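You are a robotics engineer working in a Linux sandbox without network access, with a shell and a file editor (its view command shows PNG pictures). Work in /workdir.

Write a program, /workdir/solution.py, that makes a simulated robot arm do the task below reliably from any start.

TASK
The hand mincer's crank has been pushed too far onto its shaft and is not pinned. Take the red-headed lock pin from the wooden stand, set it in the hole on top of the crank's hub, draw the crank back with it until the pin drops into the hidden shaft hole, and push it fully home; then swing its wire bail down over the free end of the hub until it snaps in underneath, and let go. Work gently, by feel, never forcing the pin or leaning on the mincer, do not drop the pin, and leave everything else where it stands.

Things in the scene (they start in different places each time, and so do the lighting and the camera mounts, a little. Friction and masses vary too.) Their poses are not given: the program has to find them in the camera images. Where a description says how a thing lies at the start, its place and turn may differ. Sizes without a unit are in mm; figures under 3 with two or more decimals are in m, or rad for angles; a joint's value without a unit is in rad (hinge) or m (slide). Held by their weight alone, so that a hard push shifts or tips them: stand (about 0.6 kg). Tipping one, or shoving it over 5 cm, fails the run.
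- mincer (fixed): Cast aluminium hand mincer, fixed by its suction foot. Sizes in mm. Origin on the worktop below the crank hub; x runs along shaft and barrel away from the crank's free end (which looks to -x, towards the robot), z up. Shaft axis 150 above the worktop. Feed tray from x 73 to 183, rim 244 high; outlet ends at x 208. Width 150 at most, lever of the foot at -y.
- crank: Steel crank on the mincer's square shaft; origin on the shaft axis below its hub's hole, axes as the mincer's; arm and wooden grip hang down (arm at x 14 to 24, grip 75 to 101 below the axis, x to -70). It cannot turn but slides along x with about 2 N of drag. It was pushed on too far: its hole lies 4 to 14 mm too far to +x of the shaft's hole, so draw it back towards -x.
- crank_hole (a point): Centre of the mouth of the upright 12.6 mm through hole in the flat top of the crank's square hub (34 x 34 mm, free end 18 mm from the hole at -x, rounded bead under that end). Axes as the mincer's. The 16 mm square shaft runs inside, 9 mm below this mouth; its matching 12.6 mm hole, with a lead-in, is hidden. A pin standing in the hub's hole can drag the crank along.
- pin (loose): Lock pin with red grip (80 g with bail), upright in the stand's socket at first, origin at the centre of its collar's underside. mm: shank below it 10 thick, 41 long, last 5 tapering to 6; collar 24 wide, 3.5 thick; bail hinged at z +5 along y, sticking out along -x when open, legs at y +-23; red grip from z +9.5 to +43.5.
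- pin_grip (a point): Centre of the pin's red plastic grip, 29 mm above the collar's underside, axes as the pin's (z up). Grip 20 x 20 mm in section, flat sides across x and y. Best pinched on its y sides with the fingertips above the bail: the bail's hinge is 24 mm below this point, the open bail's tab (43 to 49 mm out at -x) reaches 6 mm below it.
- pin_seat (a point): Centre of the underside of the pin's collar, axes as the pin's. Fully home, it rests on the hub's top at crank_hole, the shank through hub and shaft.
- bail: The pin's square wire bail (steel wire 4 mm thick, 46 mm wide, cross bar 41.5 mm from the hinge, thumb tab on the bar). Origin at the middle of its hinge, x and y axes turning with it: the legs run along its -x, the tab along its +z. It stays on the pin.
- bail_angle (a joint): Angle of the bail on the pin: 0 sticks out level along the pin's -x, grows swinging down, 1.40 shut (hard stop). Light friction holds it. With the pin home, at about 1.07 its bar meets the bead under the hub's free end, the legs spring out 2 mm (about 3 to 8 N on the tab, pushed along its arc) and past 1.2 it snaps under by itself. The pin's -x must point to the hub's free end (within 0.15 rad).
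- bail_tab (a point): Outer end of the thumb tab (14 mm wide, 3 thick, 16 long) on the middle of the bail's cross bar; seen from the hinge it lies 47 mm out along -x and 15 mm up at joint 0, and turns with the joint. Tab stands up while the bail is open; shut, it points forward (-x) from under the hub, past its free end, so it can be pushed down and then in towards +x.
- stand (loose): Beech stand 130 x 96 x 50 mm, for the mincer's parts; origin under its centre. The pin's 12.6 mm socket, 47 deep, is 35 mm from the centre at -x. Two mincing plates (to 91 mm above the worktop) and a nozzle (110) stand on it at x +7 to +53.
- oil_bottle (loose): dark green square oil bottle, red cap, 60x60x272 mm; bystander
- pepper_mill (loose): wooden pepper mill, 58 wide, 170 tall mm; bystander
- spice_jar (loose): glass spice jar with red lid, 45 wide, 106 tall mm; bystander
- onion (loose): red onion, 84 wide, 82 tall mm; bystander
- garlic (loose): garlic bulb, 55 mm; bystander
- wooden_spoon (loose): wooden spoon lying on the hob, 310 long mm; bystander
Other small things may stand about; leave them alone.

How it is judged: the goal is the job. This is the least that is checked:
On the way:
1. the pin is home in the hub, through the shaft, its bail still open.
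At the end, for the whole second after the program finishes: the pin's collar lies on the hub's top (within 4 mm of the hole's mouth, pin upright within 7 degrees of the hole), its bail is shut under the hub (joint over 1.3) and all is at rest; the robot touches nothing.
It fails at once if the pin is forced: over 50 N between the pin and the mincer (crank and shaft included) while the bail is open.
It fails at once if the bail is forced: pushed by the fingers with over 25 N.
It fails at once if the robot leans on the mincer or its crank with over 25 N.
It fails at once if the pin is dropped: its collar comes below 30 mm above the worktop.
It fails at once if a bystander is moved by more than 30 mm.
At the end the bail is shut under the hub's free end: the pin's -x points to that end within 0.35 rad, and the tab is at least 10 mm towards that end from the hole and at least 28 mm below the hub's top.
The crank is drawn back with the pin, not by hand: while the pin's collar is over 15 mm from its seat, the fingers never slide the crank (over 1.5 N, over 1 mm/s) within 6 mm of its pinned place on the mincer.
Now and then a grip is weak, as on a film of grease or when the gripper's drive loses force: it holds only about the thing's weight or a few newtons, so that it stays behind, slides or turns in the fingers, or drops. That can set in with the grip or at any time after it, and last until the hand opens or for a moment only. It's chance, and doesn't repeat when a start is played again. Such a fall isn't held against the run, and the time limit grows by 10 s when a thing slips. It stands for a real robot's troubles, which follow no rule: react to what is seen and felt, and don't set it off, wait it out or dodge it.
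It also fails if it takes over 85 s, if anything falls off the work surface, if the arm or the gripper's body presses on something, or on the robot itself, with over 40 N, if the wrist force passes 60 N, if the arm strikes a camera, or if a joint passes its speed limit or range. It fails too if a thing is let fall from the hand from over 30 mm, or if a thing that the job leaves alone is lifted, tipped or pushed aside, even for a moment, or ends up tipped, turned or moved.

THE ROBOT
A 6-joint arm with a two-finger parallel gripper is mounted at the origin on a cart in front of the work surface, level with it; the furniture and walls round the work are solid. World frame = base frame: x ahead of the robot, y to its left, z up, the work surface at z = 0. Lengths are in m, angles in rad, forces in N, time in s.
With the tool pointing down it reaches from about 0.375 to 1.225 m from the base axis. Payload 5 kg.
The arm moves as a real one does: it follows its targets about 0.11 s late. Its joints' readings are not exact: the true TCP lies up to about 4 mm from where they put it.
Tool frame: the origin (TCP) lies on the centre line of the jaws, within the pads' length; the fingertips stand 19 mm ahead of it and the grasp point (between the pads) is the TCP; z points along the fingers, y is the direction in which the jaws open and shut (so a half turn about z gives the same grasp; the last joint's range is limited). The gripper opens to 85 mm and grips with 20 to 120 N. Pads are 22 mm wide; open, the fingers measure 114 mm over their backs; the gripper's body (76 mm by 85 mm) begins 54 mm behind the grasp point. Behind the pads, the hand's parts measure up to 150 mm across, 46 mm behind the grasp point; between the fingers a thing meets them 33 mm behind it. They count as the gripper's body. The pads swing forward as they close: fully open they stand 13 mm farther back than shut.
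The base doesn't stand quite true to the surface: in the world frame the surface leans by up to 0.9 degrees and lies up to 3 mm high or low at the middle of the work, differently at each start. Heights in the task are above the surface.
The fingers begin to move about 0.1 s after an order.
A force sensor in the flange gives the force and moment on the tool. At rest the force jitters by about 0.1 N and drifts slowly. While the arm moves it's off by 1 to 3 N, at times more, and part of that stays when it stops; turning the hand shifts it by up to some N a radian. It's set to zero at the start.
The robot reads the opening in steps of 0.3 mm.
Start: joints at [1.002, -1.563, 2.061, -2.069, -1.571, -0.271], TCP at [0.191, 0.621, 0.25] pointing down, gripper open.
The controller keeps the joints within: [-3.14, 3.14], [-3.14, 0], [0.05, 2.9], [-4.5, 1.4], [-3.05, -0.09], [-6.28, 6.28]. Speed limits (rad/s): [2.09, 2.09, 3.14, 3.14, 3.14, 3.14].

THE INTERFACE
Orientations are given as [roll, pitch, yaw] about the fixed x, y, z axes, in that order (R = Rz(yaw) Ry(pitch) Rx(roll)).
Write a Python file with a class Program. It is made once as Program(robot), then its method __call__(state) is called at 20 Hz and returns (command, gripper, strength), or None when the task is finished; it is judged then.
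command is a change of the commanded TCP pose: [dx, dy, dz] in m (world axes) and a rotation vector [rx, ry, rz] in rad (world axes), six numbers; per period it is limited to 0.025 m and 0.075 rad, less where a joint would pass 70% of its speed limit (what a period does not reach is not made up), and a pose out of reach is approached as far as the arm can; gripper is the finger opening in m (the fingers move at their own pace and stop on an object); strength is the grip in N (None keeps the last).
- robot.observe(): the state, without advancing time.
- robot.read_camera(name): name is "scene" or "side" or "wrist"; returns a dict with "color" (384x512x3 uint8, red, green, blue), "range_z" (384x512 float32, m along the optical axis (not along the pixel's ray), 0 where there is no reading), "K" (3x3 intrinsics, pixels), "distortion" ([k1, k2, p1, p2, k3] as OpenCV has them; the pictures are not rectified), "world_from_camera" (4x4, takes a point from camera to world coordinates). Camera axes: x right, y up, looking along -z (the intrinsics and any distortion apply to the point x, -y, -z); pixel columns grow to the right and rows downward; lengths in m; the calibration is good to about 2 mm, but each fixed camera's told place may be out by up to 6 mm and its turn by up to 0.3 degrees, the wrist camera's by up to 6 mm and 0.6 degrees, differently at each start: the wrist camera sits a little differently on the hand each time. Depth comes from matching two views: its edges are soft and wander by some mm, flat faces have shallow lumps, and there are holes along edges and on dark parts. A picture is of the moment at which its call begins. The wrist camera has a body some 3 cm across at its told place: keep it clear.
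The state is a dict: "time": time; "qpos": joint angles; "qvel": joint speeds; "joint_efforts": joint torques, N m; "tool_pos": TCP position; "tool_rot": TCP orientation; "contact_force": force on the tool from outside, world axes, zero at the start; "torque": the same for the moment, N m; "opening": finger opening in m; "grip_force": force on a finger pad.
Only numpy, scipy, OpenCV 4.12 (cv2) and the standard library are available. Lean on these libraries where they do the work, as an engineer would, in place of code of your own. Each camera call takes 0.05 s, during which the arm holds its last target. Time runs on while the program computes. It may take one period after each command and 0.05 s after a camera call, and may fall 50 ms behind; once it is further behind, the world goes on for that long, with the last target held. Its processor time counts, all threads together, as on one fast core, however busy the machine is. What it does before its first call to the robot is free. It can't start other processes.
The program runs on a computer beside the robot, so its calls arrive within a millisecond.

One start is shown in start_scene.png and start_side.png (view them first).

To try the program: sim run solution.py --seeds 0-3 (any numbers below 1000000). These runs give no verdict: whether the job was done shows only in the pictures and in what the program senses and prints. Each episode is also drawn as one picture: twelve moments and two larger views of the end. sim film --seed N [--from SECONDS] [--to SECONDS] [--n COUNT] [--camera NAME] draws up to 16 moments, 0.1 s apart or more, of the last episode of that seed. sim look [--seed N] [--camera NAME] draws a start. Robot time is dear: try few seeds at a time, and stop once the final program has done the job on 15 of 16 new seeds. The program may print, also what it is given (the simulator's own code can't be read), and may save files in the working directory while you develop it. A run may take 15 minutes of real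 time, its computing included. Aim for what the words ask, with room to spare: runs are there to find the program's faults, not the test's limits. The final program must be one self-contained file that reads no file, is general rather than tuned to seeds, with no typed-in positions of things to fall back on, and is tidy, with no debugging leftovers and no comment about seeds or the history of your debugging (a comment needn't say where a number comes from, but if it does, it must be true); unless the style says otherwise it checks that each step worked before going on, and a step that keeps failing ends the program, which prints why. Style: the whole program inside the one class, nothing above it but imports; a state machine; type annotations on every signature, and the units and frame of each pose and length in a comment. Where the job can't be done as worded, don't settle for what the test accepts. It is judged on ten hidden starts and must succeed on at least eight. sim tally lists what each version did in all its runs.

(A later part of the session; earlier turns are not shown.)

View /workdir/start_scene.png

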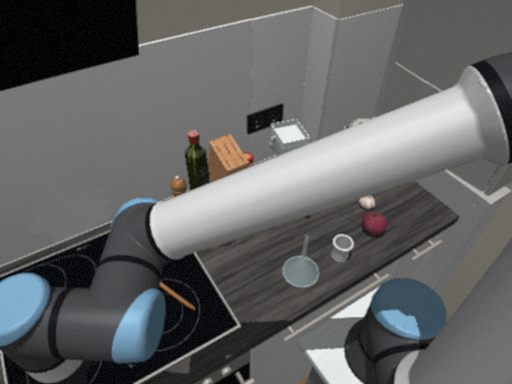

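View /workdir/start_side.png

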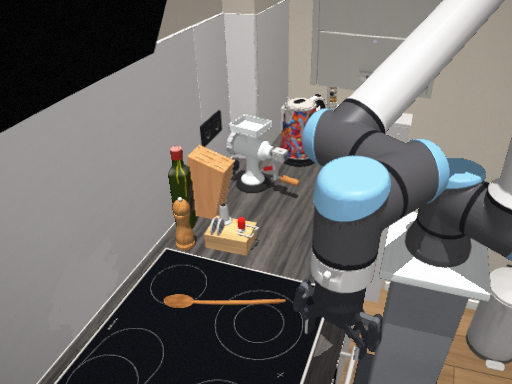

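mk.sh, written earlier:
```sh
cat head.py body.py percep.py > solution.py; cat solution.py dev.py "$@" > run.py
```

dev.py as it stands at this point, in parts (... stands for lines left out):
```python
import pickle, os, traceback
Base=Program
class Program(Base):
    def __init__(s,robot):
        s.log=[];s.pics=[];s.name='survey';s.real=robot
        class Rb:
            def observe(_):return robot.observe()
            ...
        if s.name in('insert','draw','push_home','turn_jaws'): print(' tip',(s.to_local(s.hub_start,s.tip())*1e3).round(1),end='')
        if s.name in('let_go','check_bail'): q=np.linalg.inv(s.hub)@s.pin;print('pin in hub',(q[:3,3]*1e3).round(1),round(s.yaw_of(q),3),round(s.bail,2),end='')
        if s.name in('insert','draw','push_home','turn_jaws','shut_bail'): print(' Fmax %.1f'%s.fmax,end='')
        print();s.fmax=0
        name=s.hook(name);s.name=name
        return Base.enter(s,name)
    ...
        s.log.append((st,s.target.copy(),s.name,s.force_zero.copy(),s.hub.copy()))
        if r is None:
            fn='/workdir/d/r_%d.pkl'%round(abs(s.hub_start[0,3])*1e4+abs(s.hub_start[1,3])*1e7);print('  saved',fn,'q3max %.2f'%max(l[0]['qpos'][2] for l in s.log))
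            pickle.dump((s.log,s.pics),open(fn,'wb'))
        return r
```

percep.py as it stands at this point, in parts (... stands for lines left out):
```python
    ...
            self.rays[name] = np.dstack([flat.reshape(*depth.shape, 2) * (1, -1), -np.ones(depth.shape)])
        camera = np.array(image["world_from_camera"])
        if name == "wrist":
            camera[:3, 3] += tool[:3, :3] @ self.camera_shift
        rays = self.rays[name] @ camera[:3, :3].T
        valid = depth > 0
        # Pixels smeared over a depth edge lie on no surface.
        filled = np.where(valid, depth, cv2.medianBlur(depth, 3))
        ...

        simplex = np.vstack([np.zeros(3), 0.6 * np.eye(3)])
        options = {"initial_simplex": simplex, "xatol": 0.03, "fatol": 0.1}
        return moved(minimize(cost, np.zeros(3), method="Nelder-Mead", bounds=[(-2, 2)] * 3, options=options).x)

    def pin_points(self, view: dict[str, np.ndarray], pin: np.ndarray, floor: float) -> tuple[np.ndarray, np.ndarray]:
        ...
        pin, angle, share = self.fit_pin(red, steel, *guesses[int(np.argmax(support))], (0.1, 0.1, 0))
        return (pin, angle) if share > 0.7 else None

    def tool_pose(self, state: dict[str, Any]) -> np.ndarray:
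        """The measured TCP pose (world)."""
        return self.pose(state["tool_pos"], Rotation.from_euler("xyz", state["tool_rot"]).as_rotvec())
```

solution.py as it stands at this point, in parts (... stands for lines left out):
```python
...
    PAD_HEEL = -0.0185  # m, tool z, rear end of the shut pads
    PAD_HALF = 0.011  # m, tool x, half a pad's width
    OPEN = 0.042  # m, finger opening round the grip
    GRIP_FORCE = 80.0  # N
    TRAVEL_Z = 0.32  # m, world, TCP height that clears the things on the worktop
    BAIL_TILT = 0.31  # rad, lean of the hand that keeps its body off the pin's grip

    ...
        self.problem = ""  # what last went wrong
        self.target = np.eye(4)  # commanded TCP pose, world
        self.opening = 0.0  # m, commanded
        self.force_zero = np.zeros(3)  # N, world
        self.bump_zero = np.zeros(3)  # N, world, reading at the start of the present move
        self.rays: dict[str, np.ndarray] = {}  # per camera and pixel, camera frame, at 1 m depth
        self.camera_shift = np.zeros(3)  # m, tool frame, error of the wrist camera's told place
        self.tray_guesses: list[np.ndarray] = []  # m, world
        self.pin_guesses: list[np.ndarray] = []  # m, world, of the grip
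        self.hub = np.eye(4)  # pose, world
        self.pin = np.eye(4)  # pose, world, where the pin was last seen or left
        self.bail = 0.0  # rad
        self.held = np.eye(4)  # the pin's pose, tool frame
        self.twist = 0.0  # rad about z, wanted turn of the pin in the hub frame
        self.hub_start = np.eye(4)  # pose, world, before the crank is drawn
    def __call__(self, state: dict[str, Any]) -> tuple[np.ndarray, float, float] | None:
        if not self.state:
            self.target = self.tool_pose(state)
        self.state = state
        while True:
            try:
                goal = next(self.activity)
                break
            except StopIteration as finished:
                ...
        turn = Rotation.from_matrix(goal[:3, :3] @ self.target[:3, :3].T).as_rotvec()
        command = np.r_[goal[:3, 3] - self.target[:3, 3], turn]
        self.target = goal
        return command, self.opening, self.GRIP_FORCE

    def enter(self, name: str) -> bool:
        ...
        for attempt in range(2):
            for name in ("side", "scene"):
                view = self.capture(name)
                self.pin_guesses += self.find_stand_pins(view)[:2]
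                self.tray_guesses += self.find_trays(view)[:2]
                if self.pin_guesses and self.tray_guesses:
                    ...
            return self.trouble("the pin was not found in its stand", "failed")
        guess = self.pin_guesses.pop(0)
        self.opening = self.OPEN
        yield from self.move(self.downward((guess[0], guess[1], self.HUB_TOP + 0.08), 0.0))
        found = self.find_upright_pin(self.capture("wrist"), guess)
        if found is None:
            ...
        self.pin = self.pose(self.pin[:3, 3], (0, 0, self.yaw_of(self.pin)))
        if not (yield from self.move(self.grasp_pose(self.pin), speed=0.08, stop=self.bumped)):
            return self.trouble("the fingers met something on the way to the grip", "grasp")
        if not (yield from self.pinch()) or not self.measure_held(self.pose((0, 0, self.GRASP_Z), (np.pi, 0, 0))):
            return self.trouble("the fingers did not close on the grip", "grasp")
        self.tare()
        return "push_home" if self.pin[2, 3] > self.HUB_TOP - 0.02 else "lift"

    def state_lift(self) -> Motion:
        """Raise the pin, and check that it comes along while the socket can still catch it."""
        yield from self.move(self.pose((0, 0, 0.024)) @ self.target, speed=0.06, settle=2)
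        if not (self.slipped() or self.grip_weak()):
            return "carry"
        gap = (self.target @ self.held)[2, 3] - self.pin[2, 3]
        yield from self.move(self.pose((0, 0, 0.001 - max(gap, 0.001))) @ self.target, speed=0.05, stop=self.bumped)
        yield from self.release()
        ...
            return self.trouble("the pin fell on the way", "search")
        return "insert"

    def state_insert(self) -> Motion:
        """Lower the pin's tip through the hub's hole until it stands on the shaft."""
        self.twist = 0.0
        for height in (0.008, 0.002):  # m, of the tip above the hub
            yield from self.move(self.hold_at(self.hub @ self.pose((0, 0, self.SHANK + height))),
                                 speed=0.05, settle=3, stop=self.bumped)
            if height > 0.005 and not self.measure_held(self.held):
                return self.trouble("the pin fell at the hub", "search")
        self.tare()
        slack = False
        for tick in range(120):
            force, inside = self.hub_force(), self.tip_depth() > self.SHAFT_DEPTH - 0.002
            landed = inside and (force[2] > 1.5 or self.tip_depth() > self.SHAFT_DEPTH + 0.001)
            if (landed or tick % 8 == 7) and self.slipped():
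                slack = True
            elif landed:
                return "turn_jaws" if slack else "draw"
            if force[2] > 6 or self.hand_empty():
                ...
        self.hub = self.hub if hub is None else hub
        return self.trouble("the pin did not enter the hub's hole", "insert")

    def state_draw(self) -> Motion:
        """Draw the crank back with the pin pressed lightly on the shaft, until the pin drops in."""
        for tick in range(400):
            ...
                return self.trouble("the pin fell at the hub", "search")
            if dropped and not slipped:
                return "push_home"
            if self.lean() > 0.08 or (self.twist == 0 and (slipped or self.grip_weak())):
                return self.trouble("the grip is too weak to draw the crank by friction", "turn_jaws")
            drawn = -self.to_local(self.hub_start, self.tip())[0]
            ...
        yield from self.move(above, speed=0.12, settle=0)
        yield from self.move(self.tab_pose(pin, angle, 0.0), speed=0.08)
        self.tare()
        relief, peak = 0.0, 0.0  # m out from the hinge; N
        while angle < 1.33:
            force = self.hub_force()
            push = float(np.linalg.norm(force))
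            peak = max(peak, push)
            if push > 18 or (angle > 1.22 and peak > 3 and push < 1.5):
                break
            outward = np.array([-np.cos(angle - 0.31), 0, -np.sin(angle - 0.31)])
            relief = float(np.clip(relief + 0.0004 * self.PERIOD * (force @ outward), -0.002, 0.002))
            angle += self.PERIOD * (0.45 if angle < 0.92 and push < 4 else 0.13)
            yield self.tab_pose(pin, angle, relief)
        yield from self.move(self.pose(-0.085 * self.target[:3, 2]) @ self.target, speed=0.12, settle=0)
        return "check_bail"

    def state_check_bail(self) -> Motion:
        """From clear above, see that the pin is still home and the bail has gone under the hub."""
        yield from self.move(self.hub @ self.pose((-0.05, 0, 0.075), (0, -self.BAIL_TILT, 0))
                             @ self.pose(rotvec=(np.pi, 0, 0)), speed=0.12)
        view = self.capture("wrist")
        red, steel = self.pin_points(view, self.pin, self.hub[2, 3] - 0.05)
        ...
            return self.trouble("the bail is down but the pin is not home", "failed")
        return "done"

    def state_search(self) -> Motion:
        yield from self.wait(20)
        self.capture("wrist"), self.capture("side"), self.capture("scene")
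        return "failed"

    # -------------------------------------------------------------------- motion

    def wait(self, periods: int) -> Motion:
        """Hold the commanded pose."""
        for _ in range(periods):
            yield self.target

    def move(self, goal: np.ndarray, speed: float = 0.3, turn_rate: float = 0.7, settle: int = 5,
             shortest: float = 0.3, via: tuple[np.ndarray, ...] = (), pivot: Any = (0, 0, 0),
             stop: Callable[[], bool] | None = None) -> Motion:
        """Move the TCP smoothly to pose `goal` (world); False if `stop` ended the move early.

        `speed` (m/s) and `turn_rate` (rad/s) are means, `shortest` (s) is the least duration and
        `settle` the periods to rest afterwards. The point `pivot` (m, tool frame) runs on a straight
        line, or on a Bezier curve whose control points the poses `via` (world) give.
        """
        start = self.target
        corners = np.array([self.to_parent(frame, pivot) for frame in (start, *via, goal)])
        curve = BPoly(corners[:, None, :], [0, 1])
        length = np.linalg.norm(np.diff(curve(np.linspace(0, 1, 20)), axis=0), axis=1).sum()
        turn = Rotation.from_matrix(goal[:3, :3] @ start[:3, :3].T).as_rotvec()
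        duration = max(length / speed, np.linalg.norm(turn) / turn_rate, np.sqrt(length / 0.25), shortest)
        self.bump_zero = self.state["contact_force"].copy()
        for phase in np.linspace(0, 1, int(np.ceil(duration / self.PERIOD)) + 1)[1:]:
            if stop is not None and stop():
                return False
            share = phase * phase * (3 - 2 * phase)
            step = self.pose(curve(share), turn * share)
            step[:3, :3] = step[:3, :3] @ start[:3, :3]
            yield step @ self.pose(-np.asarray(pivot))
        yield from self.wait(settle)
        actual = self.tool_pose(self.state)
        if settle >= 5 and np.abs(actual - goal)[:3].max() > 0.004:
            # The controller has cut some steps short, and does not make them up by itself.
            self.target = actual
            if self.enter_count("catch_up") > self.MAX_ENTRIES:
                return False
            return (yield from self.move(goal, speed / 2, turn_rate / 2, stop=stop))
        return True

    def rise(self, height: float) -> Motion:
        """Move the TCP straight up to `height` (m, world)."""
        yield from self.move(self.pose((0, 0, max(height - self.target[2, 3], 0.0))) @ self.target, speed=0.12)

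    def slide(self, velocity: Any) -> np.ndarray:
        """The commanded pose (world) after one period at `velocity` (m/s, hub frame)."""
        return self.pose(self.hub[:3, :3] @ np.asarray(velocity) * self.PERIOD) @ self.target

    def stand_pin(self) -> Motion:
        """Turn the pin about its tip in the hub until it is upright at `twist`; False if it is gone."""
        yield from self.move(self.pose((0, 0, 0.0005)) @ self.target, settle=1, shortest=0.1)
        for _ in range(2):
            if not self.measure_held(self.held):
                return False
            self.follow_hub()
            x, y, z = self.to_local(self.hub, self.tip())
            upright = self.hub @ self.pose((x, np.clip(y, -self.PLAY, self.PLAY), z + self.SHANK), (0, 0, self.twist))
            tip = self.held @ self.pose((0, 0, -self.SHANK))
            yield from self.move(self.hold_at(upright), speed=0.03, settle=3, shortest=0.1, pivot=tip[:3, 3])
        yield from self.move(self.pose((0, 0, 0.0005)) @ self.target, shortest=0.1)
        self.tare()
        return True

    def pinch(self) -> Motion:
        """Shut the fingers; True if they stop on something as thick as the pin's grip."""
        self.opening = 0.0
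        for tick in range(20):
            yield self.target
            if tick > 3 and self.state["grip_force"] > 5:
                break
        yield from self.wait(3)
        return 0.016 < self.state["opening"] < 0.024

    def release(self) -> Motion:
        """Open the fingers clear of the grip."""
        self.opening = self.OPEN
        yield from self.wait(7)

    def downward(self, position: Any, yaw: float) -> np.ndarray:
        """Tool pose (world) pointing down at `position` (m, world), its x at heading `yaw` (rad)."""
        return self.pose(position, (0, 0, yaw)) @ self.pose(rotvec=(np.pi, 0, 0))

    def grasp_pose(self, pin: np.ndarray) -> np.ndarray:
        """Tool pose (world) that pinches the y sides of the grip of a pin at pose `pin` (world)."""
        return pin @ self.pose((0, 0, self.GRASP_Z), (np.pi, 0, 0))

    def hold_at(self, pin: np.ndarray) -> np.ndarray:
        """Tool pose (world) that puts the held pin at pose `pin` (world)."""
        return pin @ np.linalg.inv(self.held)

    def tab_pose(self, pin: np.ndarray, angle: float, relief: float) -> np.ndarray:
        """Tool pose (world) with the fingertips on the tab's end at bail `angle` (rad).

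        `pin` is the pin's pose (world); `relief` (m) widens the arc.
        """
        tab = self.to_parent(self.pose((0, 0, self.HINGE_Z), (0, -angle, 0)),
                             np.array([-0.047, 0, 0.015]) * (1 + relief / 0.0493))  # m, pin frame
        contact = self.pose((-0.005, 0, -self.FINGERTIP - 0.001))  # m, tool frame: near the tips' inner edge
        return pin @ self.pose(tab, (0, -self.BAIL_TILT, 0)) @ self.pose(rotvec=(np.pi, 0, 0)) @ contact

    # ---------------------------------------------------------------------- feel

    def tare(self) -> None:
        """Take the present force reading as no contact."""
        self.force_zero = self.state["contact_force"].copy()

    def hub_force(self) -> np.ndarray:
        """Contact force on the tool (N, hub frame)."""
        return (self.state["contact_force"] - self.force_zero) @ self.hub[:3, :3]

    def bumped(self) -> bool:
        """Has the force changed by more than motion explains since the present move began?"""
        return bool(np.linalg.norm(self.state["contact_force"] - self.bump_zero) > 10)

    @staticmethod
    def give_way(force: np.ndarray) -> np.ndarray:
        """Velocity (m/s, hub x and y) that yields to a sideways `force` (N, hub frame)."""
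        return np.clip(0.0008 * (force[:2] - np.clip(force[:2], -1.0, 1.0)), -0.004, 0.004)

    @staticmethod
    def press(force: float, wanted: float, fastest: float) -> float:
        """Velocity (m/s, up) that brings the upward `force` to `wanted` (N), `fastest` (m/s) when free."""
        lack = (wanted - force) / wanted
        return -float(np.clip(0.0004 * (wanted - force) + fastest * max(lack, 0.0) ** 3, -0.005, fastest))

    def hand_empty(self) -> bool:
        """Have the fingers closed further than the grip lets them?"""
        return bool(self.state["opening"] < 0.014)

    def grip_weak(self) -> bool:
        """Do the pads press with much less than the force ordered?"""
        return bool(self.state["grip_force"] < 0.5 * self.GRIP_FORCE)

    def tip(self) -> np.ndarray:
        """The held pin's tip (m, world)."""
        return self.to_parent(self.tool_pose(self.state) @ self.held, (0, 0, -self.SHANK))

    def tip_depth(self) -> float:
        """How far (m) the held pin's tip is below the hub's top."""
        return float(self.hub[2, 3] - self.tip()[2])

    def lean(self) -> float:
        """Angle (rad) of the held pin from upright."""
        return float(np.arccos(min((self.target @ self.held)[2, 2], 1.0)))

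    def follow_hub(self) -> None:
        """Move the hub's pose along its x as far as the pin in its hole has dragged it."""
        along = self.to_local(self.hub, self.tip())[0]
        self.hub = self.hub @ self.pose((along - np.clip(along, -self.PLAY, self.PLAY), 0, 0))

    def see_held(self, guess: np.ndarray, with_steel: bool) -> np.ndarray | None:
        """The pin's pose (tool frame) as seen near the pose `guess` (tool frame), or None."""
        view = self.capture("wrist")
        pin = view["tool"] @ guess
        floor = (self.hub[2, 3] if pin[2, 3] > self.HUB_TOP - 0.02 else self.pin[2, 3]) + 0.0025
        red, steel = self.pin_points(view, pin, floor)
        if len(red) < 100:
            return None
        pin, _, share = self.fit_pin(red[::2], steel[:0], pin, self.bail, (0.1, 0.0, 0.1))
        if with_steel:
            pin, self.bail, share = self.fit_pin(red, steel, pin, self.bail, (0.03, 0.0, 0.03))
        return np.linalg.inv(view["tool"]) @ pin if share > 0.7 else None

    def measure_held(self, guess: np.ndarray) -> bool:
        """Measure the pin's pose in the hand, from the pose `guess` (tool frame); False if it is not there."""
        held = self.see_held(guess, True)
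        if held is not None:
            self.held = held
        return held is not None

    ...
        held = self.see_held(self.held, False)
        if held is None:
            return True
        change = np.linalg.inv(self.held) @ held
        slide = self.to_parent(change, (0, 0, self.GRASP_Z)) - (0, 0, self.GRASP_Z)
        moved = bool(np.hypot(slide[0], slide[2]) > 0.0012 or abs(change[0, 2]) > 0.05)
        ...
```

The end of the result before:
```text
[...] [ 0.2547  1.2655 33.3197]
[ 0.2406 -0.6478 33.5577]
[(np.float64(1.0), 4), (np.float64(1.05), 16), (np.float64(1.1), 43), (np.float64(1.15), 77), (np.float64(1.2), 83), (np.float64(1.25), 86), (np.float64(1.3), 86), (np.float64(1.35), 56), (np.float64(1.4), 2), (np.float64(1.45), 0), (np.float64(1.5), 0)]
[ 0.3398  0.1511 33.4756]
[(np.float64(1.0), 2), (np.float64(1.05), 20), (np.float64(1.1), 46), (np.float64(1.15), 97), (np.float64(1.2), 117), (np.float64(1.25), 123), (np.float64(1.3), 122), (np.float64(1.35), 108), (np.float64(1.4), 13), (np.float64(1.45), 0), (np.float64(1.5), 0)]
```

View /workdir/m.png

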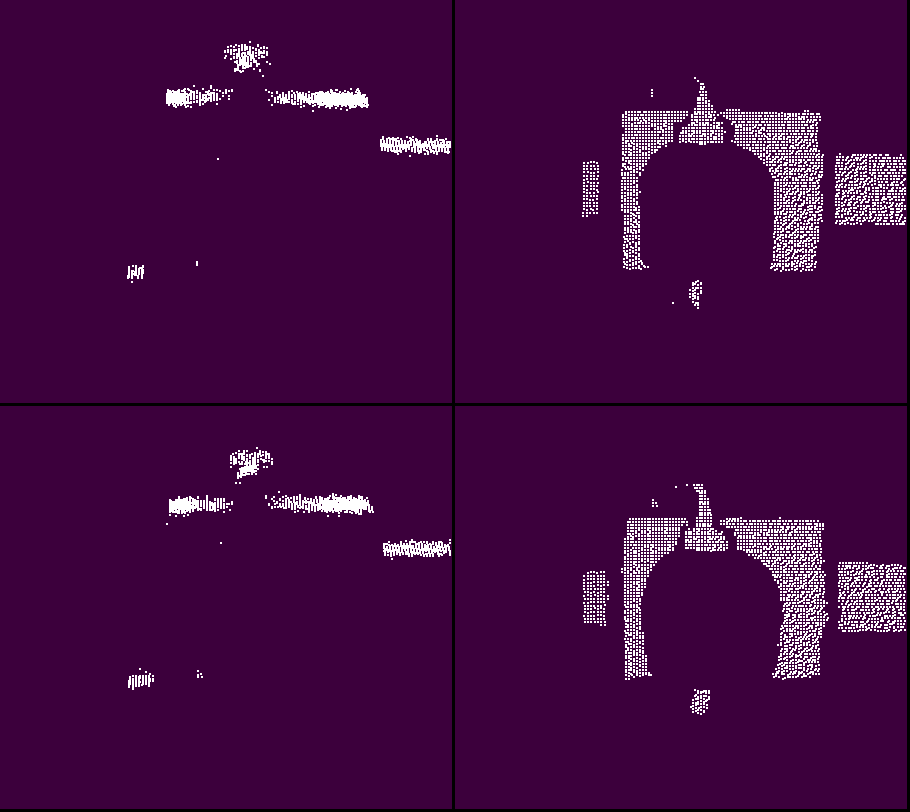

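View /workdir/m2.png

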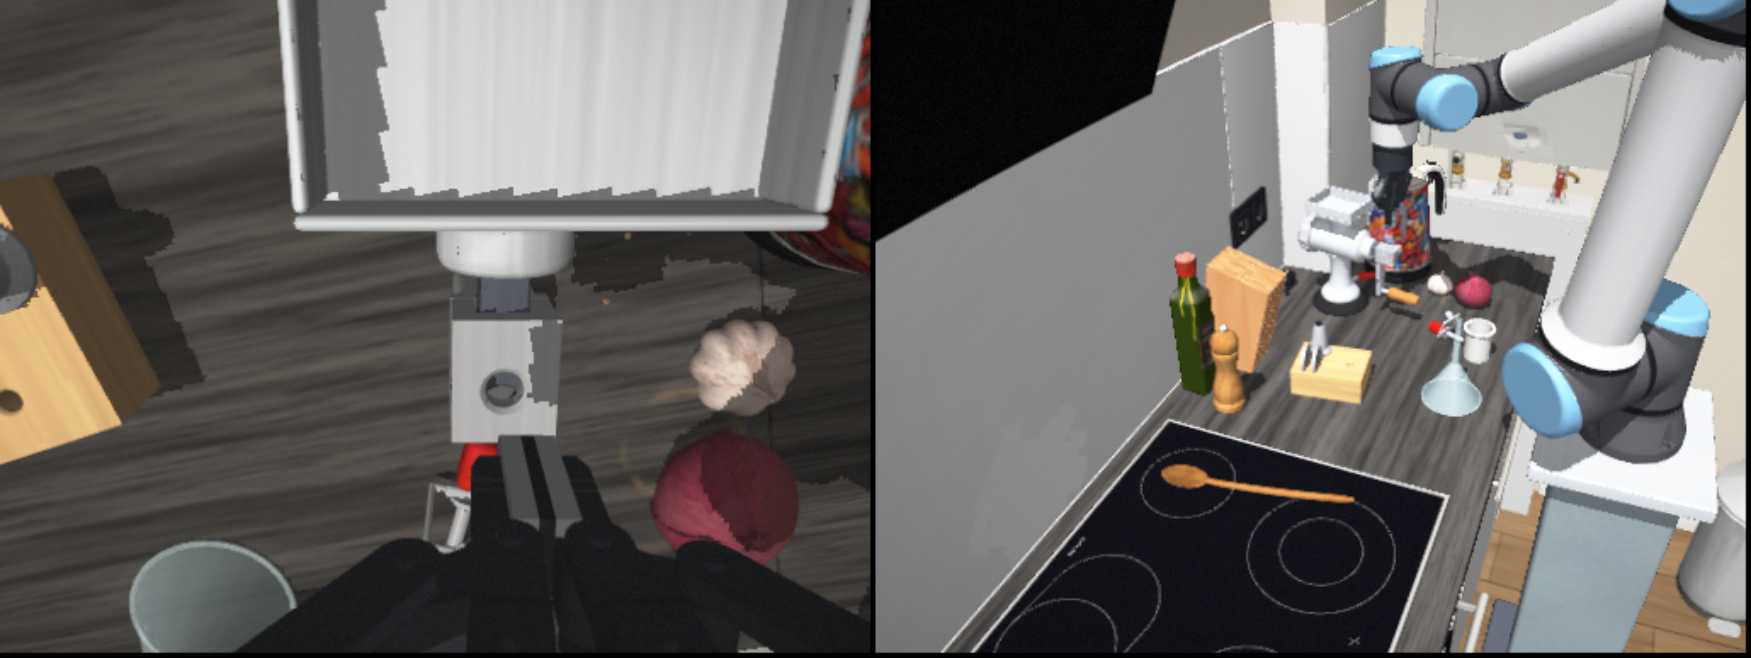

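```bash
cd /workdir; python3 - <<'E'
s=open('body.py').read()
def rep(a,b,n=1):
    global s
    assert s.count(a)>=1,a
    s=s.replace(a,b)
def block(a,b,new):
    global s
    i=s.index(a);j=s.index(b,i);s=s[:i]+new+s[j:]

rep('''    GRIP_FORCE = 80.0  # N
''','''    PICK_OPEN = 0.034  # m, finger opening round the grip of a fallen pin
    GRIP_FORCE = 80.0  # N
    FIRM_FORCE = 120.0  # N, once the grip is felt to fail
''')
rep('''
    def __init__(''','''
    ARM_TOOL = 0.270  # m, from the TCP back to the wrist's centre
    ARM_WRIST = 0.120  # m, from the wrist's centre to the axis of joint 4
    ARM_OFFSET = 0.174  # m, from the base axis sideways to the wrist's plane
    ARM_SHOULDER = 0.181  # m, world, height of the axis of joint 2
    MAP_CELL = 0.004  # m, of the height map, which spans world x and y within MAP_SPAN
    MAP_SPAN = 1.0  # m

    def __init__(''')
rep('''        self.force_zero = np.zeros(3)''','''        self.strength = self.GRIP_FORCE  # N, commanded
        self.force_zero = np.zeros(3)''')
rep('''        self.hub = np.eye(4)  # pose, world
''','''        self.room = np.zeros((0, 3))  # m, world, the things on the worktop as the fixed cameras saw them
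        self.heights = np.zeros((0, 0))  # m, world z of whatever is highest over each map cell
        self.socket: np.ndarray | None = None  # m, world, mouth of the stand's socket
        self.set_down = np.eye(4)  # pose, world, planned for a fallen pin back in its socket
        self.hub = np.eye(4)  # pose, world
''')
rep('''        self.state = state
''','''        self.state = state
        if self.holding and self.grip_weak():
            self.strength = self.FIRM_FORCE
''')
rep('''        self.held = np.eye(4)''','''        self.holding = False
        self.held = np.eye(4)''')
rep("return command, self.opening, self.GRIP_FORCE","return command, self.opening, self.strength")
rep('''                self.pin_guesses += self.find''','''                points = view["points"][view["solid"] & (view["points"][..., 2] < self.TRAVEL_Z)]
                off_hand = np.linalg.norm((points - self.target[:3, 3])[:, :2], axis=1) > 0.15
                self.room = np.vstack([self.room, points[off_hand]])
                self.pin_guesses += self.find''')
rep("self.HUB_TOP + 0.08), 0.0))","self.TRAY_TOP + 0.035), 0.0))")
rep('''        if not (yield from self.pinch()) or not self.measure_held(self.pose((0, 0, self.GRASP_Z), (np.pi, 0, 0))):
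            return self.trouble("the fingers did not close on the grip", "grasp")
        self.tare()
        return "push_home" if self.pin[2, 3] > self.HUB_TOP - 0.02 else "lift"
''','''        self.tare()
        if not (yield from self.pinch(self.pin)):
            yield from self.release()
            return self.trouble("the fingers did not close on the grip", "grasp")
        if self.pin[2, 3] > self.HUB_TOP - 0.02:
            return "push_home"
        self.socket = self.pin[:3, 3].copy() if self.socket is None else self.socket
        return "lift"
''')
rep("(0, 0, 0.024)) @ self.target, speed=0.06","(0, 0, 0.020)) @ self.target, speed=0.05")
block("    def state_insert(","    def state_draw(",'''    def state_insert(self) -> Motion:
        """Lower the pin's tip through the hub's hole until it stands on the shaft."""
        self.twist = 0.0
        if not (yield from self.enter_hole(self.hub)):
            if self.hand_empty():
                return self.trouble("the pin fell at the hub", "search")
            return self.trouble("the pin does not enter the hub's hole", "insert")
        self.hub[:2, 3] = self.tip()[:2]
        for _ in range(40):
            if self.hub_force()[2] > 1.5 or self.tip_depth() > self.SHAFT_DEPTH + 0.001:
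                break
            yield self.slide((0, 0, -0.003))
        return "draw"

''')
rep("(self.twist == 0 and (slipped or self.grip_weak()))","(self.twist == 0 and self.strength == self.FIRM_FORCE)")
rep('''while angle < 1.33:''','''while angle < 1.30:''')
rep('''        relief, peak = 0.0, 0.0  # m out from the hinge; N
''','''        relief = 0.0  # m, out from the hinge
''')
rep('''            peak = max(peak, push)
            if push > 18 or (angle > 1.22 and peak > 3 and push < 1.5):
''','''            if push > 16:
''')
rep("push < 4 else 0.13)","push < 4 else 0.15)")
rep('''        yield from self.move(self.pose(-0.085 * self.target[:3, 2]) @ self.target, speed=0.12, settle=0)
        return "check_bail"
''','''        return "press_bail" if angle >= 1.30 else self.trouble("the bail resists", "check_bail")

    def state_press_bail(self) -> Motion:
        """Go down in front of the tab and nudge it in until the bail's hard stop is felt."""
        pin = self.pose(self.pin[:3, 3], (0, 0, self.yaw_of(self.pin)))
        edge = self.pose((-self.PAD_HALF, 0, -self.FINGERTIP))  # tool frame, to the fingertips' inner edge
        hand = self.pose(rotvec=(0, -self.BAIL_TILT, 0)) @ self.pose(rotvec=(np.pi, 0, 0)) @ edge
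        for place in ((-0.032, 0, -0.032), (-0.030, 0, -0.044)):  # m, pin frame, of that edge
            if not (yield from self.move(pin @ self.pose(place) @ hand, speed=0.03, settle=2, stop=self.bumped)):
                return self.trouble("the fingers met something in front of the tab", "check_bail")
        self.tare()
        for x in np.arange(-0.030, -0.016, 0.005 * self.PERIOD):
            if np.linalg.norm(self.hub_force()) > 4:
                break
            yield pin @ self.pose((x, 0, -0.044)) @ hand
        yield from self.move(pin @ self.pose((-0.032, 0, -0.042)) @ hand, speed=0.04, settle=0)
        return "check_bail"
''')
rep('''gone under the hub."""
''','''gone under the hub."""
        yield from self.move(self.pose(-0.07 * self.target[:3, 2]) @ self.target, speed=0.12, settle=0)
''')
block("    def state_search(","    # -------------------------------------------------------------------- motion",'''    def state_search(self) -> Motion:
        """Look for a pin that has left the hand, from above the places where it may have fallen."""
        if self.socket is None:
            return self.trouble("the pin has gone from its stand", "failed")
        lost_at = self.target[:3, 3].copy()
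        yield from self.release()
        holes = (self.socket, self.hub[:3, 3])
        seen = []
        for place in (lost_at, self.socket, self.hub[:3, 3] - (0.05, 0, 0), lost_at + (0.08, 0, 0)):
            yield from self.travel(self.downward((max(place[0], 0.40), place[1], self.TRAVEL_Z - 0.03), 0.0))
            view = self.capture("wrist")
            seen.append(view["points"][view["solid"] & (view["points"][..., 2] < self.TRAY_TOP + 0.01)])
            for hole in holes:
                found = self.find_upright_pin(view, hole + (0, 0, 0.035))
                if found is not None and np.linalg.norm((found[0][:3, 3] - hole)[:2]) < 0.008:
                    self.pin, self.bail = found
                    return "grasp"
            found = self.find_fallen_pin(view)
            if found is not None:
                self.pin, self.bail = found
                self.map_heights(np.vstack(seen))
                return "pick_up"
        return self.trouble("the fallen pin is nowhere to be seen", "failed")

    def state_pick_up(self) -> Motion:
        """Pinch the fallen pin with the hand leaning over its head, so that it can be stood up."""
        plan = self.plan_pick_up()
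        if plan is None:
            return self.trouble("the fallen pin lies where the hand cannot get at it", "failed")
        tool, level_pin, self.set_down = plan
        self.opening = self.PICK_OPEN
        yield from self.travel(self.pose((0, 0, 0.045)) @ tool)
        red, steel = self.pin_points(self.capture("wrist"), self.pin, self.table_height(self.pin[:3, 3]) + 0.003)
        if len(red) > 60:
            closer, _, share = self.fit_pin(red, steel, self.pin, self.bail, (0.03, 0.03, 0.03))
            shift = self.to_parent(closer, (0, 0, 0.0265)) - self.to_parent(self.pin, (0, 0, 0.0265))
            if share > 0.7 and np.linalg.norm(shift) < 0.008:
                tool, level_pin = self.pose(shift) @ tool, self.pose(shift) @ level_pin
        yield from self.move(self.pose((0, 0, 0.006)) @ tool, speed=0.06, stop=self.bumped)
        if not (yield from self.move(tool, speed=0.008, settle=2, stop=lambda: self.bumped(4))):
            yield from self.move(self.pose((0, 0, 0.002)) @ self.target)
        if not (yield from self.pinch(level_pin)):
            return self.trouble("the fingers did not close on the fallen pin", "search")
        yield from self.move(self.pose((0, 0, 0.015)) @ self.target, speed=0.04, settle=2)
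        if self.grip_weak() or not self.measure_held(self.held):
            yield from self.move(self.pose((0, 0, -0.013)) @ self.target, speed=0.03, stop=self.bumped)
            return self.trouble("the grip on the fallen pin was weak", "search")
        return "put_back"

    def state_put_back(self) -> Motion:
        """Stand the picked-up pin in its socket, where it can be let go of and gripped afresh."""
        yield from self.travel(self.hold_at(self.set_down @ self.pose((0, 0, self.SHANK + 0.030))))
        if self.hand_empty() or not self.measure_held(self.held):
            return self.trouble("the pin fell on the way to the stand", "search")
        if not (yield from self.enter_hole(self.set_down)):
            if self.hand_empty():
                return self.trouble("the pin fell at the stand", "search")
            return self.trouble("the pin does not enter the stand's socket", "put_back")
        for _ in range(100):
            force, gap = self.hub_force(), self.SHANK - self.set_down[2, 3] + self.tip()[2]
            if gap < 0.003 or force[2] > 7:
                break
            yield self.slide((*self.give_way(force), self.press(force[2], 8.0, 0.018)))
        yield from self.release(self.PICK_OPEN)
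        yield from self.move(self.pose((0, 0, 0.03) - 0.04 * self.target[:3, 2]) @ self.target, speed=0.12, settle=0)
        self.pin_guesses = [self.socket + (0, 0, 0.03)]
        yield from self.travel(self.downward((*self.socket[:2], self.TRAY_TOP + 0.035), 0.0))
        return "locate_pin"

    # ------------------------------------------------- planning for a fallen pin

    def map_heights(self, close: np.ndarray) -> None:
        """Build the height map, without the pin, from the room and wrist-camera points `close` (m, world)."""
        local = self.to_local(self.pin, close)
        on_pin = np.linalg.norm(local, axis=1) < 0.065
        on_pin[on_pin] = np.min([self.grip_distance(local[on_pin]), self.stem_distance(local[on_pin]),
                                 self.bail_distance(local[on_pin], self.bail)], axis=0) < 0.005
        far = np.min([np.linalg.norm((self.room - place)[:, :2], axis=1)
                      for place in (self.socket, self.pin[:3, 3])], axis=0) > 0.11
        points = np.vstack([close[~on_pin], self.room[far]])
        size = round(2 * self.MAP_SPAN / self.MAP_CELL)
        heights = np.full((size, size), -0.01)
        np.maximum.at(heights, self.map_cells(points), points[:, 2])
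        self.heights = ndimage.maximum_filter(heights, 3)

    def map_cells(self, points: np.ndarray) -> tuple[np.ndarray, np.ndarray]:
        """Height map indices of points (m, world)."""
        cells = (np.clip(points[..., :2], -self.MAP_SPAN, self.MAP_SPAN - self.MAP_CELL) + self.MAP_SPAN) / self.MAP_CELL
        return cells[..., 0].astype(int), cells[..., 1].astype(int)

    def table_height(self, place: np.ndarray) -> float:
        """Height (m, world) of the worktop round `place` (m, world)."""
        row, col = self.map_cells(place)
        patch = self.heights[row - 20:row + 21, col - 20:col + 21]
        return float(np.percentile(patch[patch > -0.009], 25))

    def hand_shape(self, opening: float) -> tuple[np.ndarray, np.ndarray]:
        """Points (m, tool frame) on the fingers at `opening` (m), and on the rest of the hand with a margin."""
        def block(x: Any, y: Any, z: Any, step: float) -> np.ndarray:
            axes = [np.linspace(low, high, int((high - low) / step) + 2) for low, high in (x, y, z)]
            return np.stack(np.meshgrid(*axes), -1).reshape(-1, 3)

        inner = opening / 2
        finger = np.vstack([block((-0.011, 0.011), (inner, inner + 0.008), (-0.019, self.FINGERTIP), 0.008),
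                            block((-0.007, 0.007), (inner + 0.008, inner + 0.014), (-0.019, 0.015), 0.015)])
        side = np.vstack([block((-0.016, 0.016), (inner, inner + 0.026), (-0.036, -0.022), 0.014),
                          block((-0.022, 0.022), (0, 0.072), (-0.09, -0.044), 0.02)])
        body = block((-0.043, 0.043), (-0.047, 0.047), (-0.22, -0.054), 0.024)
        camera = block((-0.027, 0.027), (-0.027, 0.027), (-0.027, 0.027), 0.02) + self.camera_place
        return np.vstack([finger, finger * (1, -1, 1)]), np.vstack([side, side * (1, -1, 1), body, camera])

    def clearance(self, points: np.ndarray) -> float:
        """Least height (m) of points (m, world) over the height map."""
        return float((points[:, 2] - self.heights[self.map_cells(points)]).min())

    def arm_fits(self, tool: np.ndarray) -> bool:
        """Can the arm take tool pose `tool` (world) with its elbow in range and its wrist clear?"""
        wrist = tool[:3, 3] - self.ARM_TOOL * tool[:3, 2]
        radius = np.hypot(wrist[0], wrist[1])
        if radius < self.ARM_OFFSET + 0.08 or tool[2, 2] > -0.6:
            return False
        heading = np.arctan2(wrist[1], wrist[0]) - np.arcsin(self.ARM_OFFSET / radius)
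        shoulder_axis = np.array([-np.sin(heading), np.cos(heading), 0])
        link = np.cross(tool[:3, 2], shoulder_axis)
        knuckle = wrist - self.ARM_WRIST * link / np.linalg.norm(link)
        span = knuckle - self.ARM_OFFSET * shoulder_axis - (0, 0, self.ARM_SHOULDER)
        ball = 0.08 * (np.indices((5, 5, 2)).reshape(3, -1).T / 2 - 1)
        joints = np.vstack([ball + wrist, ball + knuckle, ball + knuckle - 0.135 * shoulder_axis])
        return bool(np.linalg.norm(span) > 0.21 and self.clearance(joints) > 0)

    def plan_pick_up(self) -> tuple[np.ndarray, np.ndarray, np.ndarray] | None:
        """Poses (world) of the tool at the fallen pin, of the pin between level jaws, and of it in its socket."""
        fingers, rest = self.hand_shape(self.PICK_OPEN)
        face = np.stack(np.meshgrid(np.linspace(-0.008, 0.008, 5), np.linspace(0.0115, 0.0415, 9)), -1).reshape(-1, 2)
        picks = []
        for quarter in np.arange(4) * np.pi / 2:  # which of the grip's sides the jaws take
            sides = self.pin @ self.pose(rotvec=(0, 0, quarter))
            roll = np.arctan(-sides[2, 1] / (-sides[2, 0] or 1e-9))
            if abs(roll) > 0.8:
                continue
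            sides = sides @ self.pose(rotvec=(0, 0, roll))
            level_pin = sides @ self.pose(rotvec=(0, 0, -quarter))
            upward = np.sign(sides[2, 0])
            for slant in np.arange(0.0, 1.0, 0.13):  # rad between the fingers and the pin's axis
                for back in np.arange(0, 0.0161, 0.002):  # m that the TCP stays above the grip's axis
                    tool = (self.pose((0, 0, back)) @ sides @ self.pose((0, 0, 0.030), (0, upward * slant, 0))
                            @ self.pose(rotvec=(np.pi, 0, 0)))
                    if self.clearance(self.to_parent(tool, fingers)) > 0.0005:
                        break
                else:
                    continue
                pads = self.to_local(tool, self.to_parent(sides, np.insert(face, 1, 0, axis=1)))
                cover = ((np.abs(pads[:, 0]) < self.PAD_HALF) & (np.abs(pads[:, 2]) < self.FINGERTIP)).mean()
                on_pin = self.to_local(level_pin, self.to_parent(tool, fingers))
                if (cover > 0.25 and self.clearance(self.to_parent(tool, rest)) > 0 and self.arm_fits(tool)
                        and self.bail_distance(on_pin, self.bail).min() > 0.001):
                    cost = slant ** 2 + np.arccos(-tool[2, 2]) ** 2 - cover + 0.1 * abs(self.yaw_of(tool))
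                    picks.append((cost, tool, level_pin))
        bail = np.array([(-x, y, 0.007) for x in (0.015, 0.03, 0.05) for y in np.linspace(-0.025, 0.025, 7)])
        regrasp = np.vstack(self.hand_shape(self.OPEN))
        plans = []
        for cost, tool, level_pin in picks:
            for yaw in np.arange(-2.4, 2.41, 0.2):
                standing = self.pose(self.socket, (0, 0, yaw))
                placing = standing @ np.linalg.inv(level_pin) @ tool
                points = np.vstack([self.to_parent(placing, np.vstack([fingers, rest])), self.to_parent(standing, bail),
                                    self.to_parent(self.grasp_pose(standing), regrasp)])
                if self.clearance(points) > 0.001 and self.arm_fits(placing):
                    turns = abs(yaw) + abs(self.yaw_of(placing)) + abs(self.yaw_of(placing) - self.yaw_of(tool))
                    plans.append((cost + 0.1 * turns, tool, level_pin, standing))
        return min(plans, key=lambda plan: plan[0])[1:] if plans else None

''')
rep('''    def slide(''','''    def travel(self, goal: np.ndarray) -> Motion:
        """Go up, across over everything and straight down to tool pose `goal` (world)."""
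        height = self.TRAVEL_Z - 0.03  # m, world, of the TCP
        start, end = (self.pose((0, 0, max(height - frame[2, 3], 0.0))) @ frame for frame in (self.target, goal))
        yield from self.move(start, speed=0.2, settle=0, shortest=0.05)
        yaws = self.yaw_of(start), self.yaw_of(end)
        if abs(yaws[1] - yaws[0]) > 1.5:  # by way of the mean heading, so the last joint never winds up
            middle = self.downward((start[:3, 3] + end[:3, 3]) / 2, float(np.mean(yaws)))
            yield from self.move(middle, turn_rate=0.85, settle=0)
        yield from self.move(end, turn_rate=0.85)
        if goal[2, 3] < height:
            yield from self.move(goal, speed=0.16, stop=self.bumped)

    def enter_hole(self, mouth: np.ndarray) -> Motion:
        """Bring the held pin's tip 7 mm into the hole at pose `mouth` (world), feeling round it if need be."""
        yield from self.move(self.hold_at(mouth @ self.pose((0, 0, self.SHANK + 0.008))),
                             speed=0.05, settle=3, stop=self.bumped)
        ring = [(0.0035 * np.cos(angle), 0.0035 * np.sin(angle)) for angle in np.arange(6) * np.pi / 3]  # m
        for x, y in [(0.0, 0.0), *ring]:
            if not self.measure_held(self.held):
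                return False
            yield from self.move(self.hold_at(mouth @ self.pose((x, y, self.SHANK + 0.003))), speed=0.03, settle=3)
            self.tare()
            for tick in range(80):
                force, inside = self.hub_force(), mouth[2, 3] - self.tip()[2] > 0.007
                if (inside or tick % 8 == 7) and self.slipped():
                    inside = False
                if inside or self.hand_empty():
                    return inside
                if force[2] > 4:
                    break
                yield self.slide((*self.give_way(force), -0.007))
            lift = 0.003 + max(mouth[2, 3] - self.tip()[2], 0.0)
            yield from self.move(self.pose((0, 0, lift)) @ self.target, speed=0.03, settle=2)
        yield from self.move(self.pose((0, 0, 0.01)) @ self.target, speed=0.03)
        return False

    def slide(''')
block("    def pinch(","    def downward(",'''    def pinch(self, pin: np.ndarray) -> Motion:
        """Shut the fingers on the pin at pose `pin` (world); True if it is then felt and seen in the hand."""
        self.opening = 0.0
        for tick in range(20):
            yield self.target
            if tick > 3 and self.state["grip_force"] > 5:
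                break
        yield from self.wait(3)
        self.holding = 0.016 < self.state["opening"] < 0.024 and self.measure_held(np.linalg.inv(self.target) @ pin)
        return self.holding

    def release(self, opening: float = OPEN) -> Motion:
        """Open the fingers to `opening` (m), clear of the grip."""
        self.opening, self.strength, self.holding = opening, self.GRIP_FORCE, False
        yield from self.wait(7)

''')
rep('''    def bumped(self) -> bool:
        """Has the force changed by more than motion explains since the present move began?"""''','''    def bumped(self, limit: float = 10.0) -> bool:
        """Has the force changed by more than `limit` (N) since the present move began?"""''')
rep("self.bump_zero) > 10)","self.bump_zero) > limit)")
block('''        floor = (self.hub[2, 3] if''','''        return np.linalg.inv(view["tool"])''','''        below = [top for top in (self.hub[2, 3], self.STAND_TOP + 0.004, 0.004) if top < pin[2, 3] + 0.005]
        red, steel = self.pin_points(view, pin, max(below, default=0.004) + 0.0025)
        if len(red) < 100:
            return None
        hold = 1 - np.abs(guess[1, :3])  # between the pads the pin can only turn about the jaws' axis
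        pin, _, share = self.fit_pin(red[::2], steel[:0], pin, self.bail, 0.1 * hold)
        if with_steel:
            pin, self.bail, share = self.fit_pin(red, steel, pin, self.bail, 0.03 * hold)
''')
block('''        change = np.linalg.inv(self.held) @ held''','''        return moved''','''        change = held @ np.linalg.inv(self.held)  # tool frame
        moved = bool(np.hypot(change[0, 3], change[2, 3]) > 0.0012 or abs(change[0, 2]) > 0.05)
        if moved:
            self.held, self.strength = held, self.FIRM_FORCE
''')
rep('''        self.tray_guesses: list''','''        self.camera_place = np.zeros(3)  # m, tool frame, of the wrist camera
        self.tray_guesses: list''')
open('body.py','w').write(s)

s=open('percep.py').read()
rep('''@ self.camera_shift
''','''@ self.camera_shift
            self.camera_place = self.to_local(tool, camera[:3, 3])
''')
rep('''    def tool_pose(''','''    def find_fallen_pin(self, view: dict[str, np.ndarray]) -> tuple[np.ndarray, float] | None:
        """Pose (world) and bail angle (rad) of a pin lying on the worktop or on something low."""
        points = view["points"]
        labels, count = ndimage.label(view["red"] & (points[..., 2] < self.HUB_TOP - 0.04))
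        best, most = None, 40  # the least number of steel points on a believable pin
        for index in np.flatnonzero(np.bincount(labels.ravel())[1:] > 120) + 1:
            blob = points[(labels == index) & view["solid"]]
            centre = np.median(blob, axis=0) if len(blob) > 60 else None
            if centre is None or np.percentile(np.linalg.norm(blob - centre, axis=1), 90) > 0.022:
                continue
            centre += 0.009 * (centre - view["eye"]) / np.linalg.norm(centre - view["eye"])
            around = view["solid"] & (np.linalg.norm(points - centre, axis=-1) < 0.085)
            steel = points[around & view["grey"] & (points[..., 2] > np.percentile(points[around][:, 2], 25) + 0.004)]
            red, sample = blob[:: len(blob) // 300 + 1], steel[:: len(steel) // 500 + 1]
            # First the shank's direction, then the turn about it and the bail's angle.
            axes = [self.pose(centre, (0, 0, heading)) @ self.pose(rotvec=(0, np.pi / 2 + dip, 0)) @ self.pose((0, 0, -0.0265))
                    for heading in np.arange(0, 2 * np.pi, 0.13) for dip in np.arange(-0.6, 0.61, 0.15)]
            axis = max(axes, key=lambda pin: (np.abs(self.stem_distance(self.to_local(pin, sample))) < 0.003).sum())
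            sample = sample[self.stem_distance(self.to_local(axis, sample)) > 0.003]
            for rolls in np.arange(0, 2 * np.pi, np.pi / 12).reshape(4, -1):
                guesses = [(axis @ self.pose(rotvec=(0, 0, roll)), angle)
                           for roll in rolls for angle in np.arange(-0.3, 1.45, 0.14)]
                guess = max(guesses, key=lambda pin: (self.bail_distance(self.to_local(pin[0], sample), pin[1]) < 0.003).sum())
                pin, angle, share = self.fit_pin(red, steel, *guess, (0.0, 0.0, 0.0))
                local = self.to_local(pin, steel)
                on_stem = (np.abs(self.stem_distance(local)) < 0.0015).sum()
                support = share * (on_stem + (np.abs(self.bail_distance(local, angle)) < 0.0015).sum())
                if share > 0.75 and on_stem > 20 and support > most:
                    best, most = (pin, angle), support
        return best

    def tool_pose(''')
open('percep.py','w').write(s)
E
python3 - <<'E'
s=open('/workdir/dev.py').read()
s=s.replace("        print();s.fmax=0","""        if s.name in('search',): print('pin',s.pin[:3,3].round(3),'zaxis',s.pin[:3,2].round(2),'xaxis',s.pin[:3,0].round(2),round(s.bail,2),end='')
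        if s.name in('pick_up','put_back'): print('tool',s.target[:3,3].round(3),s.target[:3,2].round(2),'held',(s.held[:3,3]*1e3).round(1),s.held[:3,2].round(2),'setyaw',round(s.yaw_of(s.set_down),2),round(s.bail,2),end='')
        if s.name=='press_bail':
            L=[l for l in s.log if l[2]=='press_bail'][-45:];F=[np.linalg.norm(l[0]['contact_force']-s.force_zero) for l in L];l=L[int(np.argmax(F))]
            print('stop edge',(s.to_local(s.pin,s.to_parent(s.tool_pose(l[0]),(.011,0,.019)))*1e3).round(1),'F %.1f'%max(F),end='')
        print();s.fmax=0""").replace("pickle.dump((s.log,s.pics)","pickle.dump((s.log,s.pics)")
open('/workdir/dev.py','w').write(s)
E
cat > exp2.py <<'E'
Dev=Program
class Program(Dev):
    def hook(s,name):
        if name=='draw' and not hasattr(s,'x1'): s.x1=1;s.strength=s.FIRM_FORCE
        return name
E
cat > exp3.py <<'E'
Dev=Program
class Program(Dev):
    def __call__(s,st):
        if s.name=='carry' and not hasattr(s,'x1') and s.socket is not None:
            frac=np.linalg.norm((st['tool_pos']-s.socket)[:2])/np.linalg.norm((s.hub[:3,3]-s.socket)[:2])
            if frac>0.05+0.8*((s.hub[0,3]*1e4)%1): s.x1=0;print('  TEST DROP at',round(frac,2))
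        r=Dev.__call__(s,st)
        if r is not None and getattr(s,'x1',9)<5: s.x1+=1;r=(r[0],0.03,r[2])
        return r
E
sh mk.sh exp2.py; cp run.py run2.py; sh mk.sh exp3.py; sim run run2.py --seeds 4;  sim run run.py --seeds 5-6
```

```text
seed 4: ran (44.12 s, 1.52 s of it while the program computed)
  peaks (forces smoothed over 0.04 s; joint_speed as a share of its limit): {'wrist_N': 9.33, 'joint_speed': 0.56}
  printed:
      [0.0] survey -> locate_hub 
      [4.6] locate_hub -> locate_pin hub [ 0.4978 -0.1793  0.1708] -0.065 cam [-1.4  0.5 -5.6]
      [6.1] locate_pin -> grasp 
      [8.8] grasp -> lift pin [0.5138 0.1463 0.0525] 0.464 0.01 held [ 0.2 -0.8 33.2] -0.003 78
      [9.6] lift -> carry 
      [12.2] carry -> insert  held [-0.1 -0.1 33.4] 0.006 78
      [15.8] insert -> draw  tip [-0.   0.  -9.2] Fmax 3.2
    15.8 s: the grip is too weak to draw the crank by friction; next: turn_jaws
      [15.8] draw -> turn_jaws  tip [-0.   0.  -9.2] Fmax 0.0
      [19.0] turn_jaws -> draw  held [-0.2 -0.7 33.5] 0.009 118 tip [-0.1  0.1 -8.7] Fmax 8.5
      [23.9] draw -> push_home  tip [ -7.3   0.  -18.2] Fmax 8.2
      [29.8] push_home -> let_go  tip [ -8.4   0.2 -41.2] Fmax 10.9
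      [30.9] let_go -> shut_bail pin in hub [-1.4 -1.3 -0. ] 0.006 0.0
      [37.0] shut_bail -> press_bail  Fmax 4.5
      [41.3] press_bail -> check_bail stop edge [-16.9   0.1 -44.3] F 4.3
      [42.6] check_bail -> done pin in hub [ 2.1 -0.7 -0.7] 0.006 0.0
    Done: the pin is home and its bail is shut.
      saved /workdir/d/r_1797699.pkl q3max 2.62
seed 4 drawn, picture: /workdir/pics/film_8_4.png
1 run
seed 5: ran (20.22 s, 3.07 s of it while the program computed)
  peaks (forces smoothed over 0.04 s; joint_speed as a share of its limit): {'wrist_N': 5.32, 'joint_speed': 0.52}
  printed:
      [0.0] survey -> locate_hub 
      [4.0] locate_hub -> locate_pin hub [ 0.5193 -0.1227  0.163 ] -0.007 cam [-4.1 -0.8 -3.7]
      [5.4] locate_pin -> grasp 
      [7.8] grasp -> lift pin [0.5103 0.1497 0.0493] 0.316 0.02 held [ 0.2 -0.5 33.2] -0.015 78
      [8.4] lift -> carry 
      TEST DROP at 0.82
      [10.8] grip force 0.0 in carry
    10.8 s: the pin fell on the way; next: search
      [10.8] carry -> search  held [ 0.2 -0.5 33.2] -0.015 0
      [17.5] search -> pick_up pin [ 0.36  -0.229  0.007] zaxis [ 0.96 -0.28 -0.07] xaxis [-0.05  0.06 -1.  ] -0.07
    17.5 s: the fallen pin lies where the hand cannot get at it; next: failed
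      [17.5] pick_up -> failed tool [ 0.6   -0.123  0.29 ] [-0. -0. -1.] held [ 0.2 -0.5 33.2] [-0.01  0.   -1.  ] setyaw 0.0 -0.07
    Giving up: the fallen pin lies where the hand cannot get at it.
      saved /workdir/d/r_1231942.pkl q3max 2.42
seed 6: ran (15.56 s, 1.91 s of it while the program computed)
  peaks (forces smoothed over 0.04 s; joint_speed as a share of its limit): {'wrist_N': 4.99, 'joint_speed': 0.55}
  printed:
      [0.0] survey -> locate_hub 
      [4.2] locate_hub -> locate_pin hub [ 0.4984 -0.166   0.1688] 0.164 cam [-0.3 -1.   3.6]
      [5.7] locate_pin -> grasp 
      [8.4] grasp -> lift pin [0.4527 0.1792 0.053 ] -0.724 0.01 held [ 0.5 -0.5 33. ] -0.012 78
      [9.0] lift -> carry 
      TEST DROP at 0.53
      [11.3] grip force 0.0 in carry
    11.3 s: the pin fell on the way; next: search
      [11.3] carry -> search  held [ 0.5 -0.5 33. ] -0.012 0
      [12.5] search -> pick_up pin [ 0.415 -0.09   0.016] zaxis [-0.33 -0.94 -0.03] xaxis [ 0.15 -0.02 -0.99] 0.22
    12.5 s: the fallen pin lies where the hand cannot get at it; next: failed
      [12.5] pick_up -> failed tool [ 0.498 -0.165  0.29 ] [-0. -0. -1.] held [ 0.5 -0.5 33. ] [-0.01 -0.   -1.  ] setyaw 0.0 0.22
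    Giving up: the fallen pin lies where the hand cannot get at it.
      saved /workdir/d/r_1665398.pkl q3max 2.50
seed 5 drawn, picture: /workdir/pics/film_10_5.png
seed 6 drawn, picture: /workdir/pics/film_10_6.png
2 run
```

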